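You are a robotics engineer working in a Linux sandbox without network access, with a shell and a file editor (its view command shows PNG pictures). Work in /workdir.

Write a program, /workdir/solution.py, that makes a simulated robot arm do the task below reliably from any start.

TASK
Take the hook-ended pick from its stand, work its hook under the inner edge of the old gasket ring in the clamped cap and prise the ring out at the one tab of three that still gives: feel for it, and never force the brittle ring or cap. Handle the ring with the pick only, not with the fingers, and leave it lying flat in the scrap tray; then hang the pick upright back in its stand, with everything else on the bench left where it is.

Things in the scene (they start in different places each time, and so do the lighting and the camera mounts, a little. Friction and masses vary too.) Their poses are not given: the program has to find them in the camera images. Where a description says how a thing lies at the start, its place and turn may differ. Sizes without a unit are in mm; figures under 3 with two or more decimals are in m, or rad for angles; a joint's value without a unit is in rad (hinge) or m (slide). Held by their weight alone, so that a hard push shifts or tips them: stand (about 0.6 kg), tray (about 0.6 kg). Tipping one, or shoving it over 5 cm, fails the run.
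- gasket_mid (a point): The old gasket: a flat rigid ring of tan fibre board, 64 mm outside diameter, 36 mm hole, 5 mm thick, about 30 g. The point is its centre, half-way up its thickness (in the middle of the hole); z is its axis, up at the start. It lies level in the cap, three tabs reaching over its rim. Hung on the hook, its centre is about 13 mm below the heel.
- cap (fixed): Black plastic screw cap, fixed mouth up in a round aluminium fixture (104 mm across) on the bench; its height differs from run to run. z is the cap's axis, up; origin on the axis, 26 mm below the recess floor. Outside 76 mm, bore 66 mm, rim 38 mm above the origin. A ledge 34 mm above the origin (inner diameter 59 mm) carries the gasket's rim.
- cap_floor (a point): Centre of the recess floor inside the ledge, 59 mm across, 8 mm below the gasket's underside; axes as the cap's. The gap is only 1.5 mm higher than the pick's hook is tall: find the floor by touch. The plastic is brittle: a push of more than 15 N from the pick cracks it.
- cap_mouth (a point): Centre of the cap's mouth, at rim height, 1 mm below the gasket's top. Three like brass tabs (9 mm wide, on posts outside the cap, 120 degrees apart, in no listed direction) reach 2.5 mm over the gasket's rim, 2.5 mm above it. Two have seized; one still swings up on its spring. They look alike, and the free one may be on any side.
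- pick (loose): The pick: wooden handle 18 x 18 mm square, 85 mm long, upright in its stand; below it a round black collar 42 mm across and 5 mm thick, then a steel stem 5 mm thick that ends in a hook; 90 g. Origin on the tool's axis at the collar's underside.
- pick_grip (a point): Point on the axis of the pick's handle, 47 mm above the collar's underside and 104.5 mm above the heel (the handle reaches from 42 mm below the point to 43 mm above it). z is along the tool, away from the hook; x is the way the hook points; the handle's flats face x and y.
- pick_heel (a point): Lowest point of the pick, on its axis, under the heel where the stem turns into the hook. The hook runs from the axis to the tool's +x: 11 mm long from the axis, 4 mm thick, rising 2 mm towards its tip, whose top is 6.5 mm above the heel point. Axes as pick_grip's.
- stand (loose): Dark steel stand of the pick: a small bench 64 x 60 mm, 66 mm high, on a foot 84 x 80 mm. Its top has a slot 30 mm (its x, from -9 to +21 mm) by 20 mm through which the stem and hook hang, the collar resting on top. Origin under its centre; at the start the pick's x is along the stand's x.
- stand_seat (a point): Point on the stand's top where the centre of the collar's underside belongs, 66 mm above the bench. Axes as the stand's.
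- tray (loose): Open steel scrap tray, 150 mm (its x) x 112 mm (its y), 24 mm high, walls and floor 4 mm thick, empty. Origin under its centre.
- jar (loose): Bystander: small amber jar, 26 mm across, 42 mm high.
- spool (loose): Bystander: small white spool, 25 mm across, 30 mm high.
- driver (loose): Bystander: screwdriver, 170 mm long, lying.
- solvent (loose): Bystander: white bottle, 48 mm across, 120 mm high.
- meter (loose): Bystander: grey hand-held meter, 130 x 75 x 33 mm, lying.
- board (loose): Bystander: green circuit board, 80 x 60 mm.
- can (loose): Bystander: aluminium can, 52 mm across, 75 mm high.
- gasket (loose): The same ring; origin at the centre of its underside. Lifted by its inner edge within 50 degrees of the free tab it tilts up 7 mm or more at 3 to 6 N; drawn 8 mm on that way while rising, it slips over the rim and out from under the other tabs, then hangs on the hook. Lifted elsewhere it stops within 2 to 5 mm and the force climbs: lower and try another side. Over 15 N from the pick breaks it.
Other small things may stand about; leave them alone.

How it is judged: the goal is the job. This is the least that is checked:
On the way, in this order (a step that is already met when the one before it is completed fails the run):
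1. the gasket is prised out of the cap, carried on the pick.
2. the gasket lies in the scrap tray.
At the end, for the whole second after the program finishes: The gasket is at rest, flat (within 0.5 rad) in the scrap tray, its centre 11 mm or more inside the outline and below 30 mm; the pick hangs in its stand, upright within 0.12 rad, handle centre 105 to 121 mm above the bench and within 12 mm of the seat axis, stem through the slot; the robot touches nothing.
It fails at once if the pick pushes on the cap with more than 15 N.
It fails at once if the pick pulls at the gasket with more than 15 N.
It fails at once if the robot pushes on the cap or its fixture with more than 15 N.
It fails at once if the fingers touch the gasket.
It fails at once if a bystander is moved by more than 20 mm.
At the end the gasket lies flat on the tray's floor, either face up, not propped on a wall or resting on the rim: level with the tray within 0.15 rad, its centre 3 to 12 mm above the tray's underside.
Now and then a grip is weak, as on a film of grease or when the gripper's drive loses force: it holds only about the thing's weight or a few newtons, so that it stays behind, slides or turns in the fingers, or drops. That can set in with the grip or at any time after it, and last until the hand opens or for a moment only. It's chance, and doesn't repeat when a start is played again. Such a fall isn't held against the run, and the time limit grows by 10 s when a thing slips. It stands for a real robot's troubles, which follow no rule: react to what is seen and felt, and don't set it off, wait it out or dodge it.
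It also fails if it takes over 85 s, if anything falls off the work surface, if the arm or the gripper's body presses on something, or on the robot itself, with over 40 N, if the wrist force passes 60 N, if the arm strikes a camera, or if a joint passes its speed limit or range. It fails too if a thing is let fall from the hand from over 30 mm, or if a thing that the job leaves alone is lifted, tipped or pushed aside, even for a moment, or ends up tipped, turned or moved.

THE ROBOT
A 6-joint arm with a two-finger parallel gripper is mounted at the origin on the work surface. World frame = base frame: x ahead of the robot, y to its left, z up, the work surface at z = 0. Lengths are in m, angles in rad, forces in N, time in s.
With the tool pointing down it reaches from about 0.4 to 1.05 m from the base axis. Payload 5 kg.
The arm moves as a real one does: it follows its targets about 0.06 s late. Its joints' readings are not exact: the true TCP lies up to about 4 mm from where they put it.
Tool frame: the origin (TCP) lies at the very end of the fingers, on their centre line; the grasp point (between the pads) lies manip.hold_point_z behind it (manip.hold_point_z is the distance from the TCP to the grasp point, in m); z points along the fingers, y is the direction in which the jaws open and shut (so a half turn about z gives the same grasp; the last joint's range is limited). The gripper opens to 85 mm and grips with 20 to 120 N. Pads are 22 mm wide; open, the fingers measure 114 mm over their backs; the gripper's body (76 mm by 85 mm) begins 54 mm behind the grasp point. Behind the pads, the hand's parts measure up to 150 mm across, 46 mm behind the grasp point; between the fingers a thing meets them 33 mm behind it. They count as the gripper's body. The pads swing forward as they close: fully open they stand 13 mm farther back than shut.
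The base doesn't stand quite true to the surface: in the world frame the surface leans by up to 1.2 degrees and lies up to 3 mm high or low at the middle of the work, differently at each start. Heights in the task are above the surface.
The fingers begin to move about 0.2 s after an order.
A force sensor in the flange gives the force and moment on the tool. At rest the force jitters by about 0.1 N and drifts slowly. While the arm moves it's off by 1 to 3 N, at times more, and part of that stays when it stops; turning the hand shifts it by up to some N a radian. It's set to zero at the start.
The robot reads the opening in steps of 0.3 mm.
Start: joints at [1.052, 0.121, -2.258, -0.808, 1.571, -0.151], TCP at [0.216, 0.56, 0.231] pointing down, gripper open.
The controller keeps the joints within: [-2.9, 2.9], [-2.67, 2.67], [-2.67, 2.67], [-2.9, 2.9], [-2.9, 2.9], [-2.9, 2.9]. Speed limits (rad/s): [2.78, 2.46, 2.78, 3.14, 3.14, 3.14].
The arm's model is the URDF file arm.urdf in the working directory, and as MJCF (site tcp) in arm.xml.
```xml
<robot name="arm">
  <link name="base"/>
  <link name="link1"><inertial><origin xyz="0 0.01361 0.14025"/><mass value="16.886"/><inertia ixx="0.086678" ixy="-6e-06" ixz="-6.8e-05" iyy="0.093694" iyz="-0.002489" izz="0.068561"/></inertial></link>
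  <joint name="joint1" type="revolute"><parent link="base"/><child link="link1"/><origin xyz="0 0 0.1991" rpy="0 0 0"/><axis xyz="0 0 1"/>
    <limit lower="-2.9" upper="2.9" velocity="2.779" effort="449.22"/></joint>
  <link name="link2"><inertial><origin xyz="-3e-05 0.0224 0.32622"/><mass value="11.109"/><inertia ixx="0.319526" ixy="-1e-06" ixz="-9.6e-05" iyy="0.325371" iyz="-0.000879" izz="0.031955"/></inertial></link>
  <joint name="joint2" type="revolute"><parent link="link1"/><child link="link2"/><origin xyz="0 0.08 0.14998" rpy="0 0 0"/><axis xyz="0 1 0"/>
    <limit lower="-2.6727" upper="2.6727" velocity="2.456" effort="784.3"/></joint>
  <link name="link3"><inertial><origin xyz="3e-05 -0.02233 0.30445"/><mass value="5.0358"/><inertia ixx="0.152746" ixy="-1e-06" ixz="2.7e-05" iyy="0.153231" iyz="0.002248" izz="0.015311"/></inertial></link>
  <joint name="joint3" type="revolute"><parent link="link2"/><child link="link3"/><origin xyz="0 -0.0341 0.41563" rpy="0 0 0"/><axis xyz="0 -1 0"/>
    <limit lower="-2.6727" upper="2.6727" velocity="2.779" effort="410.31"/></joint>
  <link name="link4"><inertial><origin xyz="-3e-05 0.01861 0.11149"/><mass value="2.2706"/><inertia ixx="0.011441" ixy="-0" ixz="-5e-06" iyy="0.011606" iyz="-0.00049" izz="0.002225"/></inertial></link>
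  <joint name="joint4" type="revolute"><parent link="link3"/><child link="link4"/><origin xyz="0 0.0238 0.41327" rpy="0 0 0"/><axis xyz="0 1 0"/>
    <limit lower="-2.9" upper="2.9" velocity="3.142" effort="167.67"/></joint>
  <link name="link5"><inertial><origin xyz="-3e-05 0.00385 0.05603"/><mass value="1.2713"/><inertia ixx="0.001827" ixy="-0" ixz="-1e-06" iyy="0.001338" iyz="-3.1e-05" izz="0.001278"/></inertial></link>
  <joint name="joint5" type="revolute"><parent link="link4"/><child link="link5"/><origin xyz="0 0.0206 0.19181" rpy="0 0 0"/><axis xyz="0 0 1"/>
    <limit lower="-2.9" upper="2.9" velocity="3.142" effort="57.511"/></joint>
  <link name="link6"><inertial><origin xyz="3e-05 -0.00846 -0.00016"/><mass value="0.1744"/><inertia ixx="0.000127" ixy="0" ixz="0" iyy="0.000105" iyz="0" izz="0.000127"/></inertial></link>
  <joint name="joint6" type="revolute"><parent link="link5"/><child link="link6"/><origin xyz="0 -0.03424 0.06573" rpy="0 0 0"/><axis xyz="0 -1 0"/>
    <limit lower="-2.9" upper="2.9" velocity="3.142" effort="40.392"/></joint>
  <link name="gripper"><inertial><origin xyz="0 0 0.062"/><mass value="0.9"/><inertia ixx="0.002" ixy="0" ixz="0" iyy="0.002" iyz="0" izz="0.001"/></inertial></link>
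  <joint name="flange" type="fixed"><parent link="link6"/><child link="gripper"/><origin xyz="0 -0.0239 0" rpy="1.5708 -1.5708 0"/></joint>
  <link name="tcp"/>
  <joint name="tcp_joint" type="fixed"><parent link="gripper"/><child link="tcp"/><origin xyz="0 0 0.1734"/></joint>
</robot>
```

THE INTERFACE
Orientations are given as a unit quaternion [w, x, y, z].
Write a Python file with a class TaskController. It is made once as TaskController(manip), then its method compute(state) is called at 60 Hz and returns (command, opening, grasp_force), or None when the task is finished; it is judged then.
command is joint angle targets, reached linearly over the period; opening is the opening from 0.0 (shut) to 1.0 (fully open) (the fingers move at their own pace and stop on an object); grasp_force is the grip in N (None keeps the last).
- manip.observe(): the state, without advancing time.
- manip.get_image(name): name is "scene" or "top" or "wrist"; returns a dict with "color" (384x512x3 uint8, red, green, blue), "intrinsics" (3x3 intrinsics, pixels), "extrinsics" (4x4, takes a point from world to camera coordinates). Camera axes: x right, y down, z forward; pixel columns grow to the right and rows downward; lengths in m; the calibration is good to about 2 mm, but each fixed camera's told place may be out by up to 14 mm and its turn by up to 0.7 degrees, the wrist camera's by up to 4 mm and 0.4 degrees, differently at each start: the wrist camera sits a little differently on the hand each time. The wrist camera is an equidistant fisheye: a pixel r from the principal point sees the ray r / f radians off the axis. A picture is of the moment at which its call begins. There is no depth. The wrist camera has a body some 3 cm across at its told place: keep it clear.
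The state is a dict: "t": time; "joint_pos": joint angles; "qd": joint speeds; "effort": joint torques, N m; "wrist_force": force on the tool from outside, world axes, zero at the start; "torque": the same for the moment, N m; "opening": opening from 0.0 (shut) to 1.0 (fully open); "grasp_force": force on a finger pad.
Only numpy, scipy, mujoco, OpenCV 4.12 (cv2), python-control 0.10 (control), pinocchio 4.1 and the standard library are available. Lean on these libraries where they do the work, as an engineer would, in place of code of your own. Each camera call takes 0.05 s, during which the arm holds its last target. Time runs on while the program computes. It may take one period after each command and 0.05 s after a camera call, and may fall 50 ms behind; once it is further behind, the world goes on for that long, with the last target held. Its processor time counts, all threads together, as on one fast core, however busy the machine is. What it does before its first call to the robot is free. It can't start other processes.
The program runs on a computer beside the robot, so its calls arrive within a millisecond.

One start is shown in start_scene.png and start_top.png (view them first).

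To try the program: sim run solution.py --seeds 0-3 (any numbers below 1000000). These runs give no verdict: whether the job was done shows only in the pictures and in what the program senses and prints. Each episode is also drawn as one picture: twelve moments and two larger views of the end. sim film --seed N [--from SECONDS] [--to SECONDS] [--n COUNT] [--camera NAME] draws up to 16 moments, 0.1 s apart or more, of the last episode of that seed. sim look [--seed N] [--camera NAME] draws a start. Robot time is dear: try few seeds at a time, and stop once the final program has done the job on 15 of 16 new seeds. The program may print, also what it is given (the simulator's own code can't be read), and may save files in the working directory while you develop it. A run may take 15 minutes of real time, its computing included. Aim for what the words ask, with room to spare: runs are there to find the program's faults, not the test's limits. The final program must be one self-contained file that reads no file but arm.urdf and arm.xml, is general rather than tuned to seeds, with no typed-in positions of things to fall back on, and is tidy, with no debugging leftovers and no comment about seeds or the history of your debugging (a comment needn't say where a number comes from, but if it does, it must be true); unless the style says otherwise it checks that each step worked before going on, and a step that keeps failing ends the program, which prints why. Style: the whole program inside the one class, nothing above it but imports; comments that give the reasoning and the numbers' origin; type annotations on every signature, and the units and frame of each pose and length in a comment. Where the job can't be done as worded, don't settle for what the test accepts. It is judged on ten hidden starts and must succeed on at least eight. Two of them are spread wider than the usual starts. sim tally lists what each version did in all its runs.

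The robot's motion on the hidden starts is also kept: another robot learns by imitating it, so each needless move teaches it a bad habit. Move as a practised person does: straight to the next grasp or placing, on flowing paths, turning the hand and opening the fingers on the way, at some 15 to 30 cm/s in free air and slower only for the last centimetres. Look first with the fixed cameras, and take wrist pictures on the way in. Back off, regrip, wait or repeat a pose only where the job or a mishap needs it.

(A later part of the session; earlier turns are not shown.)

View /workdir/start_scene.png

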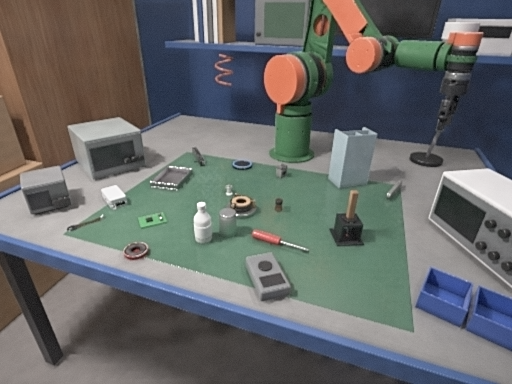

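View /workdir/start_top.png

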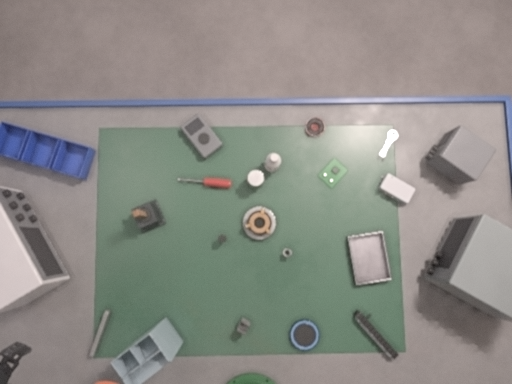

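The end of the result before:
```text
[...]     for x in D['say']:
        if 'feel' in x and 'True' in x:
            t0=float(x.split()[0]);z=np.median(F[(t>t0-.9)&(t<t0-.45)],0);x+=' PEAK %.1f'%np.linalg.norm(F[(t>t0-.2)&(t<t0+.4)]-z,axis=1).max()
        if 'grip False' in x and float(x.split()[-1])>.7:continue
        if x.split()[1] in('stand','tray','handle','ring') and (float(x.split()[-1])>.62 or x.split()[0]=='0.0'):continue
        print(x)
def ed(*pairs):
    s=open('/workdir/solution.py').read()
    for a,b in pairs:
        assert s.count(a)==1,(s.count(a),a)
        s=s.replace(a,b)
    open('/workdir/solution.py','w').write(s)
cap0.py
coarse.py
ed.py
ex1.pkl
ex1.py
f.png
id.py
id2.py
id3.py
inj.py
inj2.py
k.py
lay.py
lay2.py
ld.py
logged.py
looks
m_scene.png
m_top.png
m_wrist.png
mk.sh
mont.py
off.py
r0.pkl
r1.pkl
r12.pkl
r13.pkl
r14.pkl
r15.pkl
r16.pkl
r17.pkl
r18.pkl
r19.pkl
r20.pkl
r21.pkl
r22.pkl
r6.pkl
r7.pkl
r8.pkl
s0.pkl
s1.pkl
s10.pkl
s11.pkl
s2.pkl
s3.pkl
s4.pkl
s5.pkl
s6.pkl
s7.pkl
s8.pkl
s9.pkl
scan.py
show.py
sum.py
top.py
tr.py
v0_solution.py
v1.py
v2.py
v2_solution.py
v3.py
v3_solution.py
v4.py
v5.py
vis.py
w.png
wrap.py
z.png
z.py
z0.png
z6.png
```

```bash
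cd /workdir && sed -n 270,530p solution.py
```

```bash
cd /workdir && sed -n 530,785p solution.py
```

View /workdir/dev/looks/158.png

```text
        for _ in range(5):
            felt = yield from self._try_tab()
            if felt == "gives":
                return
            # Down again by touch, in case the pull has drawn the pick out of the fingers a little.
            self._go(self._goal() + (self._in_cap(-0.0015) - self._goal()) * self.UP, 0.005)
            if not (yield from self._feel(-self.UP, 2.7, zero=self.unloaded)):
                raise self.Slip("the pick gives way on the floor")
            yield from self._leave_floor(0.0004)  # a lean of 1.2 degrees over the 18 mm from the first touch
            # The hand starts to turn as the hook comes back out from under the gasket.
            self._go(self._in_cap(0.0008), 0.035)
            yield from self._until(lambda: self._left() < 0.01)
            if felt == "seized":
                # To the end of the queue: should all three seem seized, one has been misjudged.
                self.headings.append(self.headings.pop(0))
            else:
                # The stand looks alike from both ends, so the hook may point away from the camera.
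                self.hook = np.pi - self.hook
            self._go(self._in_cap(0.0008), 0.03)
            yield from self._until(lambda: self._left() < 0.012)
        raise self.Abort("none of the three tabs gives")

    def _try_tab(self) -> Steps:
        """Slides the hook under the gasket towards the present tab and lifts.

        Returns what was felt: "gives", "seized", or "empty" if there was nothing on the hook.
        """
        self._go(self._in_cap(0.0007, self.EDGE - 0.004), 0.025)
        yield from self._until(lambda: self._left() < 0.004)
        self.unloaded = self._force()
        # The last millimetres, until the stem meets the hole's edge, go by touch.
        out = self._along(self._goal()[3] + self.hook)
        self._go(self._goal() + 0.0105 * out, 0.009)
        yield from self._feel(out, 2.0)
        yield from self._wait(0.1)

        # A seized side stops by 6.5 mm above the floor (1.5 + 5); the free one goes on at up to 6 N. The pull
        # is given up at 7 N, under half of what breaks the gasket. The lift ends at 8.5 mm, with the stem still
        # holding the gasket out under the tab: higher up the tab slips off its edge and bars the way.
        self.unloaded = self._force()
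        for _ in range(3):
            self._go(self._goal() + (self._in_cap(0.0085) - self._goal()) * self.UP, 0.0055)
            stopped = yield from self._feel(self.UP, 7.0, 0.0002, zero=self.unloaded)
            pull = (self.unloaded - self._force())[2]
            # A pick that slides in the fingers feels just like a tab that gives.
            if not self._check_grip((yield from self._picture()), True) or stopped:
                self.hook_known |= stopped or pull > 1.2
                return "seized" if stopped else "gives" if self.hook_known else "empty"
        raise self.Slip("the pick keeps sliding")

    def _draw_out(self) -> Steps:
        """Draws the tilted gasket over the rim, out from under the seized tabs. False if it snags."""
        out = self._along(self.pose[3] + self.hook)
        # The spring's pull, 3 to 6 N, is on the hook already; 5 or 6 N more on top of it is a snag.
        self._go(self._goal() + 0.0075 * out + 0.0055 * self.UP, 0.012)
        snagged = yield from self._feel(out + 0.7 * self.UP, 6.0, 0.0015)
        if not snagged:
            self._go(self._goal() + 0.015 * self.UP, 0.02)
            snagged = yield from self._feel(self.UP, 5.0, 0.003)
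        slipped = self._follow_grip((yield from self._picture()))
        if slipped and (snagged or self._heel()[2] < self.floor + 0.02):
            self._halt()
            raise self.Slip("the pick has stayed behind")
        return not snagged

    def _set_down(self) -> Steps:
        """Stands the heel on the cap's floor, from wherever it is in the cap, and lets the gasket back down."""
        self._follow_grip((yield from self._picture()))
        ahead = np.clip(self._ahead(), -0.003, self.EDGE - 0.001)
        height = self._heel()[2] - (self.ring[2] - self.RECESS if self.floor is None else self.floor)
        self._go(self._in_cap(max(height, 0.002), ahead), 0.015)
        yield from self._until(lambda: self._left() < 0.001)
        self._go(self._in_cap(-0.004, ahead), 0.005)
        yield from self._feel(-self.UP, 4.0, zero=self.unloaded)

    def _regrip_in_cap(self) -> Steps:
        """Opens and shuts the hand about the pick while it stands on the floor: safer than carrying it loosely."""
        yield from self._set_down()
        self._follow_grip((yield from self._picture()))
        # Standing on its heel the pick topples with a time constant of about 0.1 s, so the fingers only
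        # part for a moment. The heel stays where it is.
        self.opening = self.WIDE
        yield from self._wait(0.11)
        self.opening = 0.0
        yield from self._wait(0.5)
        self.held_seen = self._find_held((yield from self._picture()))
        self.faltered = False
        self._go(self._goal() + 0.001 * self.UP - (self._ahead() + 0.003) * self._along(self.pose[3] + self.hook), 0.03)
        yield from self._until(lambda: self._left() < 0.003)
        self._go(self._goal() + 0.002 * self.UP, 0.01)
        yield from self._until(lambda: not self.moves)

    def _leave_cap(self) -> Steps:
        """Takes the empty hook out of the cap."""
        if self._ahead() > 0.005:  # the tip, 11 mm farther on, may be under the gasket
            yield from self._set_down()
            self._go(self._goal() + 0.0005 * self.UP - (self._ahead() + 0.003) * self._along(self.pose[3] + self.hook), 0.03)
            yield from self._until(lambda: self._left() < 0.002)
        self._go(self._goal() + (self.CLEAR - self._heel()[2]) * self.UP, 0.12)
        yield from self._until(lambda: self._left() < 0.05)

    def _scrap_gasket(self) -> Steps:
        """Stands the hanging gasket on the tray's floor and tips it forward, off the hook."""
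        # Tipping needs the tray's length. Of its two directions, take the one that turns the wrist least.
        def turning(heading: float) -> float:
            yaw = self._reachable(heading - self.hook, self.tray)
            short = abs(np.sin(yaw - heading))
            return abs(yaw - self.pose[3]) + abs(yaw - self.seat[3]) + 50 * short

        flip = min((0, np.pi), key=lambda a: turning(self.tray[3] + a))

        def over(height: float, ahead: float) -> np.ndarray:
            """Height: of the hanging gasket above the floor. Ahead: along the tray, from its centre."""
            return self._over(self.tray, self.TRAY_FLOOR + self.HANG + height, self.tray[3] + flip, ahead)

        # Its foot comes down between -35 and 0 mm and it falls 64 mm forward; the end wall is at 71 mm.
        self._travel(over(self.CLEAR - self.TRAY_FLOOR, -0.042), 0.2)
        for _ in range(3):
            yield from self._come_down("tray", self._see_tray, lambda: over(0.006, -0.042), 0.065, 0.012)
            # An arc, flat at first so that the gasket leans well over before it leaves the hook; that part
            # allows for 6 mm of error in the floor's height. It ends with the heel 15 mm above the floor.
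            self._go(over(-0.012, 0.004), 0.06)
            yield from self._until(lambda: self._left() < 0.028)
            self._go(over(0.015 - self.HANG, 0.004), 0.05)
            yield from self._feel(-self.UP, 6.0, 0.003)
            self._go(over(self.CLEAR - self.HANG, 0.004), 0.17)
            yield from self._until(lambda: self._left() < 0.05)
            image = yield from self._picture()
            self._follow_grip(image)
            if self._in_tray(image):
                return
            if not self._on_hook(image):
                yield from self._until(lambda: not self.moves)  # it may still have been rocking
                if self._in_tray((yield from self._picture())):
                    return
                raise self.Abort("the gasket is not seen flat in the tray")
        raise self.Abort("the gasket does not come off the hook")

    def _hang_pick(self) -> Steps:
        """Takes the pick back to its stand and lets go."""
        try:
            yield from self._seat_pick()
        except self.Drop:
            # If that was over the slot, it hangs as it should.
            yield from self._until(lambda: not self.moves)
            yield from self._check_hanging()
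        self.opening, self.held = self.WIDE, None
        if not (yield from self._until(lambda: self.state["opening"] > 0.3, 1.5)):
            raise self.Abort("the fingers do not open")

    def _seat_pick(self) -> Steps:
        """Lowers the pick through its slot, to where it was taken from, until the collar is felt to rest."""
        def over(height: float) -> np.ndarray:
            return self._over(self.seat, height, self.seat[3] + self.hook)

        if np.linalg.norm(self._heel()[:2] - self.seat[:2]) > 0.01 and self._heel()[2] > self.seat[2] + self.STEM:
            self._travel(over(self.CLEAR - self.seat[2]), 0.28)
            yield from self._until(lambda: self._left() < 0.06)
            if self._follow_grip((yield from self._picture())):
                self._go(over(self.CLEAR - self.seat[2]), 0.1)
                yield from self._until(lambda: self._left() < 0.02)
        else:
            yield from self._until(lambda: not self.moves)
        for _ in range(3):
            if self._heel(self.joints)[2] > self.seat[2] + 0.002:  # else it has not left its seat
                if not (yield from self._lower(lambda: over(0.003), 0.002)):
                    self._go(self._goal() - 0.007 * self.UP, 0.005)
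                    yield from self._feel(-self.UP, 2.5)
                self._follow_grip((yield from self._picture()))
            if self._heel()[2] < self.seat[2] + 0.008:
                return
            self._go(over(0.07), 0.08)  # the hook has landed beside the slot
            yield from self._until(lambda: not self.moves)
        raise self.Abort("the pick does not go into its slot")

    def _withdraw(self) -> Steps:
        """Lifts the open hand off the hanging pick, fingertips 20 mm above it, and sees that it has stayed."""
        self._go(self._grasp_pose(0.06), 0.15)
        yield from self._until(lambda: self._left() < 0.0005)
        yield from self._check_hanging()

    def _check_hanging(self) -> Steps:
        """Sees that the pick hangs in its stand, and notes where if it has been set down off its old place."""
        handle = self._find_handle((yield from self._picture()))
        if handle is None:
            raise self.Abort("the pick is not seen upright in its stand")
        if np.linalg.norm(handle - self.handle) > 0.003:
            self.handle = handle

    def _come_down(self, name: str, see: Callable[[dict, bool], bool], goal: Callable[[], np.ndarray],
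                   second: float, left: float, insist: bool = False) -> Steps:
        """Curves from a travel stroke down onto a thing, amending the aim by two wrist pictures on the way.

        see(image, still) updates what the hand pose goal() rests on, and tells whether it could. The second
        picture, `second` short of the goal, has to serve; the first only with `insist`.
        Returns as _lower does, `left` short of the goal.
        """
        def look_at_rest() -> TaskController.Steps:
            yield from self._until(lambda: not self.moves)
            if not see((yield from self._picture()), True):
                raise self.Abort(f"the wrist camera does not find the {name}")

        yield from self._until(lambda: self._left() < 0.06)
        if not see((yield from self._picture()), False) and insist:
            yield from look_at_rest()
        self._go(self._goal() + (goal() - self._goal()) * (1 - self.UP), 0.1, ramp=0.5)
        yield from self._until(lambda: abs(self._goal()[3] - self.pose[3]) < 0.7)
        if (yield from self._lower(goal, second)):
            return True
        if see((yield from self._picture()), False):
            self._go(goal(), 0.05, ramp=0.4)
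        else:
            self._halt()
            yield from look_at_rest()
        return (yield from self._lower(goal, left))

    # ---------------------------------------------------------------- the pick in the hand

    def _limp(self) -> bool:
        """The pads press with less than the gripper's least force, 20 N."""
        return self.state["grasp_force"] < 20

    def _find_held(self, image: dict) -> np.ndarray:
        """The handle's thing pose as the camera sees it, hand frame; sought farther afield if it has moved much."""
        slides = np.arange(-32, 11, 4) / 1000
        # A handle matched all round scores 0.8 or more, one matched at one end only about 0.7.
        for shifts, pivots, enough in (([0], [0], 0.78), (slides, [0], 0.7), (slides[::2], np.linspace(-0.5, 0.5, 8), 0.55)):
            seen = max((self._fit_held(image, self.held_seen + [0, 0, shift, 0, 0, pivot])
                        for shift in shifts for pivot in pivots), key=lambda fit: fit[1])[0]
            seen, quality = self._fit_held(image, seen)
            if quality > enough:
                return seen
        return self.held_seen  # not made out: nothing new is known

    def _follow_grip(self, image: dict) -> bool:
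        """Brings self.held up to date with the picture. True if the pick has moved in the fingers."""
        seen, self.faltered = self._find_held(image), False
        change = (seen - self.held_seen) * [1, 0, 1, 0, 0, 1]
        if abs(change[2]) < 0.002 and abs(change[5]) < 0.035:  # less is within the fit's scatter
            return False
        self.held, self.held_seen = self.held + change, seen
        return True

    def _check_grip(self, image: dict, lenient: bool) -> bool:
        """Stops the hand and raises Slip unless the grip can be relied on for prising. True if the pick has moved.

        lenient: put up with a short slide, if it is explained by a dip of the gripper's force that is over.
        A slide at full force means that the pads have lost their bite.
        """
        explained = lenient and self.faltered
        moved = self._follow_grip(image)
        harmless = explained and self.held[2] > 0.003 and abs(self.held[5]) < 0.08  # 25 mm of pad still bear
        if self._limp() or moved and not harmless:
            self._halt()
            raise self.Slip("the pick has moved in the fingers" if moved else "the grip has gone limp")
        return moved

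    def _lower(self, goal: Callable[[], np.ndarray], left: float) -> Steps:
        """Lowers the hand to within `left` of a hand pose (False), unless it meets something first (True)."""
        while True:
            limp = self._limp()
```

```text
            limp = self._limp()
            self._go(goal(), 0.14)
            met = yield from self._feel(-self.UP, 9.0, left, stop=lambda: self._limp() != limp)
            if met or self._limp() == limp:
                return met
            # While the grip falters the pick slides lower, and may then be held hard again: draw back and look.
            self._halt()
            self._go(self._goal() + 0.01 * self.UP, 0.04)
            yield from self._until(lambda: self._left() < 0.002)
            self._follow_grip((yield from self._picture()))

    def _heel(self, joints: np.ndarray | None = None) -> np.ndarray:
        """Where the heel is now, or would be at the given joint angles; world frame."""
        place, axes = self._hand(self.state["joint_pos"] if joints is None else joints)
        return place + axes @ self._place(self.held, [0, 0, -self.GRIP - self.STEM])

    def _over(self, place: np.ndarray, height: float, heading: float, ahead: float = 0.0) -> np.ndarray:
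        """The hand pose that holds the pick upright, its heel `height` above a world point and `ahead` of it."""
        yaw, pitch = self._reachable(heading - self.hook, place), -self.held[5]
        heel = place[:3] + ahead * self._along(yaw + self.hook)[:3] + [0, 0, height]
        offset = Rotation.from_euler("yz", [pitch, yaw]).apply(self._place(self.held, [0, 0, -self.GRIP - self.STEM]))
        return np.r_[heel - offset, yaw, pitch]

    # ---------------------------------------------------------------- motion

    @staticmethod
    def _along(heading: float) -> np.ndarray:
        """The level unit step in a direction, as a change of hand pose."""
        return np.array([np.cos(heading), np.sin(heading), 0, 0, 0])

    @staticmethod
    def _base(place: np.ndarray) -> float:
        """The first joint's angle with the hand over a world point: the arm's plane passes 90 mm beside its axis."""
        return np.arctan2(place[1], place[0]) - np.arcsin(0.09 / np.hypot(place[0], place[1]))

    def _reachable(self, yaw: float, place: np.ndarray) -> float:
        """The turn of `yaw` that the last joint allows over a world point, or the nearest that it does."""
        base = self._base(place)  # with the hand down, yaw = joint 1 - joint 6
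        return base + np.clip((yaw - base + np.pi) % (2 * np.pi) - np.pi, -2.75, 2.75)

    def _hand(self, joints: np.ndarray) -> tuple[np.ndarray, np.ndarray]:
        """Origin and axes of the hand frame at these joint angles, world frame."""
        self.data.qpos[:] = joints
        mujoco.mj_kinematics(self.model, self.data)
        return self.data.site_xpos[0].copy(), self.data.site_xmat[0].reshape(3, 3) * [1, -1, -1]

    def _lean(self, pose: np.ndarray) -> np.ndarray:
        """The rotation vector, world axes, by which a hand pose has to lean to come within reach.

        Near the bench the elbow folds to its stop at 0.46 m from the base axis. Leaning the hand outwards
        about the pick's heel gains 6 mm a degree. The lengths are from arm.urdf.
        """
        heel = self._place(np.r_[pose[:4], 0, pose[4]], self.HEEL)
        base, drop = self._base(heel), 0.2315 - self.HEEL[2]
        # The fourth joint as seen from the second, in the arm's plane; at the elbow's stop they are 0.194 m apart.
        span = np.array([heel @ self._along(base)[:3] - 0.2575, heel[2] + drop - 0.3491])
        length = np.linalg.norm(span)
        angle = (0.206 - length) * length / (span @ [drop, 0.2575]) - pose[4] * np.cos(pose[3] - base)
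        return 0.005 * np.logaddexp(0, angle / 0.005) * self._along(base + np.pi / 2)[:3]  # sets in smoothly

    def _solve(self, pose: np.ndarray) -> np.ndarray:
        """Joint targets for a hand pose: Newton steps from the last ones, which are always near."""
        upright = Rotation.from_euler("yz", [pose[4], pose[3]])
        turn = Rotation.from_rotvec(self._lean(pose)) * upright
        target = pose[:3] + upright.apply(self.HEEL) - turn.apply(self.HEEL)
        joints, jacobian = self.joints, np.zeros((6, 6))
        for _ in range(2):
            place, axes = self._hand(joints)
            mujoco.mj_comPos(self.model, self.data)
            mujoco.mj_jacSite(self.model, self.data, jacobian[:3], jacobian[3:], 0)
            error = np.r_[target - place, (turn * Rotation.from_matrix(axes.T)).as_rotvec()]
            joints = joints + np.linalg.solve(jacobian, error)
        # Overlapping turns of the hand can add up; no joint is asked for more than 3/4 of its speed limit.
        most = 0.75 * np.array([2.78, 2.46, 2.78, 3.14, 3.14, 3.14]) * self.PERIOD
        self.joints = self.joints + np.clip(joints - self.joints, -most, most)
        return self.joints

    def _goal(self) -> np.ndarray:
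        """The hand pose at which the strokes under way will end."""
        return self.pose + sum(m["step"] * (1 - m["done"]) - m["bow"] * 4 * m["done"] * (1 - m["done"])
                               for m in self.moves)

    def _left(self) -> float:
        """The way still to go, m; turns count as arcs of the camera's and of the heel's radius."""
        return float(np.linalg.norm((self._goal() - self.pose) * [1, 1, 1, 0.08, 0.11]))

    def _go(self, goal: np.ndarray, speed: float, bow: np.ndarray | float = 0.0, ramp: float = 0.75) -> None:
        """Adds a stroke to a hand pose. Begun before the last has ended, it rounds the corner between them.

        The shoulder's servo rings at 1.6 Hz (measured); ramps of 0.75 s keep its overshoot near 0.5 mm.
        Slow or small strokes hardly excite it and get shorter ones.
        """
        step = goal - self._goal()
        cruise = max(np.linalg.norm(step[:3]) / speed, abs(step[3]) / 1.8, abs(step[4]) / 0.8, self.PERIOD)
        self.moves.append({"step": step, "bow": bow, "cruise": cruise, "ramp": min(ramp, 0.22 + 22 * speed),
                           "t": 0.0, "done": 0.0})

    def _travel(self, goal: np.ndarray, speed: float) -> None:
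        """A stroke that bows outwards where the straight line would leave the reach, which starts at 0.4 m."""
        start = self._goal()
        share = np.linspace(0.15, 0.85, 15)
        line = start[:2] + share[:, None] * (goal - start)[:2]
        radius = np.linalg.norm(line, axis=1)
        need = (min(0.46, np.hypot(*start[:2]), np.hypot(*goal[:2])) - radius) / (4 * share * (1 - share))
        worst = need.argmax()
        self._go(goal, speed, np.r_[line[worst] / radius[worst] * max(need[worst], 0), 0, 0, 0])

    def _advance(self) -> None:
        """Moves the commanded pose on by one period. Each stroke's speed rises and falls as a cosine."""
        def run_up(t: float, ramp: float) -> float:
            u = min(max(t / ramp, 0), 1)
            return ramp * (u - np.sin(np.pi * u) / np.pi) / 2 + max(t - ramp, 0)

        for m in self.moves:
            m["t"] += self.PERIOD * (1.5 if self.haste else self.pace)
            old = m["done"]
            m["done"] = new = (run_up(m["t"], m["ramp"]) - run_up(m["t"] - m["cruise"], m["ramp"])) / m["cruise"]
            self.pose = self.pose + (new - old) * (m["step"] + m["bow"] * 4 * (1 - new - old))
        self.moves = [m for m in self.moves if m["t"] < m["cruise"] + m["ramp"]]
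        self.haste, self.pace = max(self.haste - 1, 0), 1.0

    def _halt(self) -> None:
        """Brings the strokes under way to rest, within 0.3 s from travel speed and sooner from less."""
        before, self.haste = self.pose, 0
        self._advance()
        velocity, self.pose = (self.pose - before) / self.PERIOD, before
        time = 0.06 + min(0.24, 1.5 * np.linalg.norm(velocity[:3]))
        # The second half of a stroke with this peak speed.
        self.moves = [{"step": velocity * time, "bow": 0.0, "cruise": time, "ramp": time, "t": time, "done": 0.5}]

    def _until(self, condition: Callable[[], bool], timeout: float = 15.0) -> Steps:
        """Lets time pass until the condition holds (True) or the time is up (False)."""
        end = self.state["t"] + timeout
        while not condition():
            if self.state["t"] > end:
                return False
            yield
        return True

    def _wait(self, seconds: float) -> Steps:
        yield from self._until(lambda: False, seconds)

    def _force(self) -> np.ndarray:
        """The steady reading of the wrist force, world axes. Its offset wanders, so only differences count."""
        return np.median(self.forces, axis=0)

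    def _feel(self, way: np.ndarray, limit: float, left: float = 0.0, zero: np.ndarray | None = None,
              stop: Callable[[], bool] = lambda: False) -> Steps:
        """Lets the strokes run until `left` remains or `stop` holds (False), or until they are resisted (True).

        The resistance is the force against `way`, counted from the reading `zero` or from the present one.
        The strokes slow down as it nears `limit`.
        """
        way = way / np.linalg.norm(way)
        zero = self._force() if zero is None else zero
        while self._left() > left and not stop():
            yield
            resistance = (zero - (self.forces[-1] + self.forces[-2]) / 2) @ way[:3]
            if resistance > limit:
                # The target runs 0.06 s ahead of the hand. Unless it is taken back, to 0.5 mm short of
                # where the hand is, the push grows on.
                self.moves = []
                lag = self._hand(self.joints)[0] - self._hand(self.state["joint_pos"])[0]
                self.pose = self.pose - way * (lag @ way[:3] + 0.0005)
                return True
            self.pace = min(1.0, 1.35 - resistance / limit)
        return False

    # ---------------------------------------------------------------- cameras

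    def _picture(self) -> Steps:
        """A wrist picture. The call holds the arm for three periods, made up for just before and after."""
        if self._left() > 0.002:
            self.haste = 6
            yield from self._until(lambda: self.haste <= 3)
        image = dict(self.manip.get_image("wrist"), fisheye=True)
        image["extrinsics"] = np.array(image["extrinsics"])
        image["extrinsics"][:3, 3] += self.mount_error
        return image

    def _in_hand_frame(self, image: dict) -> dict:
        return dict(image, extrinsics=self.hand_to_camera)

    @staticmethod
    def _project(image: dict, points: np.ndarray) -> np.ndarray:
        """Pixels (column, row) of points given in the frame of the image's extrinsics."""
        seen = points @ image["extrinsics"][:3, :3].T + image["extrinsics"][:3, 3]
        off_axis = np.hypot(seen[..., 0], seen[..., 1]) + 1e-12
        scale = np.arctan2(off_axis, seen[..., 2]) / off_axis if image["fisheye"] else 1 / seen[..., 2]
        return seen[..., :2] * (image["intrinsics"][0, 0] * scale)[..., None] + image["intrinsics"][:2, 2]

    @staticmethod
    def _place(pose: np.ndarray, points: np.ndarray | list) -> np.ndarray:
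        """Takes points from a thing's own frame to the frame that its pose is given in."""
        return np.asarray(points) @ Rotation.from_euler("xyz", pose[[4, 5, 3]]).as_matrix().T + pose[:3]

    @staticmethod
    def _eye(image: dict, pose: np.ndarray) -> np.ndarray:
        """The camera's position in a thing's own frame."""
        eye = -image["extrinsics"][:3, :3].T @ image["extrinsics"][:3, 3]
        return Rotation.from_euler("xyz", pose[[4, 5, 3]]).inv().apply(eye - pose[:3])

    @staticmethod
    def _sample(picture: np.ndarray, pixels: np.ndarray) -> np.ndarray:
        """The picture's values at a 2-D array of pixels."""
        return cv2.remap(picture, pixels.astype(np.float32), None, cv2.INTER_LINEAR, borderMode=cv2.BORDER_REPLICATE)

    @staticmethod
    def _mix(image: dict, weights: tuple) -> np.ndarray:
        """A smoothed mix of the colour planes; kept with the image."""
        if weights not in image:
            mixed = cv2.transform(image["color"].astype(np.float32), np.float32([weights]))
            image[weights] = cv2.GaussianBlur(mixed, (0, 0), 0.7)
        return image[weights]

    def _colours(self, image: dict, points: np.ndarray) -> tuple[np.ndarray, np.ndarray, np.ndarray]:
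        """At a 2-D array of points: how tan (0 to 1), how like the green mat (0 to 1), and log brightness."""
        r, g, b = cv2.split(self._sample(image["color"], self._project(image, points)).astype(np.float32) + 4)
        total = r + g + b
        too_red = np.maximum(0, r - g - 1.5 * (g - b))  # keeps out the screwdriver's handle
        return (np.clip((r - b - 2 * too_red) / total / 0.1, 0, 1), np.clip((2 * g - r - b) / total / 0.08, 0, 1),
                np.log(total))

    # ---------------------------------------------------------------- fitting outlines
    # An outline is an array [n, 3, 3]: for each of n marks its position, the direction of the edge there
    # and the way out of the thing, all in the thing's own frame.

    @staticmethod
    def _line(a: list, b: list, outward: list, count: int = 8) -> np.ndarray:
        points = np.linspace(a, b, count + 2)[1:-1]
        return np.stack(np.broadcast_arrays(points, np.subtract(b, a), np.array(outward, float)), axis=1)

    @staticmethod
    def _circle(radius: float, sign: int, count: int) -> np.ndarray:
        angle = np.arange(count) * 2 * np.pi / count
        out = np.c_[np.cos(angle), np.sin(angle), 0 * angle]
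        return np.stack([out * radius, np.cross([0, 0, 1], out), out * sign], axis=1)

    def _box(self, half: tuple, low: float, high: float, eye: np.ndarray, count: int) -> np.ndarray:
        """The silhouette of an upright box, `half` its x and y size, from an eye above it."""
        corners = np.array([[1, -1], [1, 1], [-1, 1], [-1, -1]]) * half
        normals = np.array([[1, 0], [0, 1], [-1, 0], [0, -1]])
        facing = ((eye[:2] - corners) * normals).sum(axis=1) > 0
        edges = []
        for i in range(4):
            z = low if facing[i] else high
            edges.append(self._line([*corners[i], z], [*corners[(i + 1) % 4], z], [*normals[i], 0], count))
            if high - low > 0.01 and facing[i] != facing[i - 1]:
                outward = normals[i - 1] if facing[i] else normals[i]
                edges.append(self._line([*corners[i], low], [*corners[i], high], [*outward, 0], count))
        return np.concatenate(edges)

    def _outside(self, image: dict, pose: np.ndarray, outline: np.ndarray, *others: np.ndarray) -> np.ndarray:
        """The marks of an outline that the picture shows outside the other outlines of the same thing."""
        pixels = [self._project(image, self._place(pose, o[:, 0])).astype(np.float32) for o in (outline, *others)]
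        hulls = [cv2.convexHull(p) for p in pixels[1:]]
```

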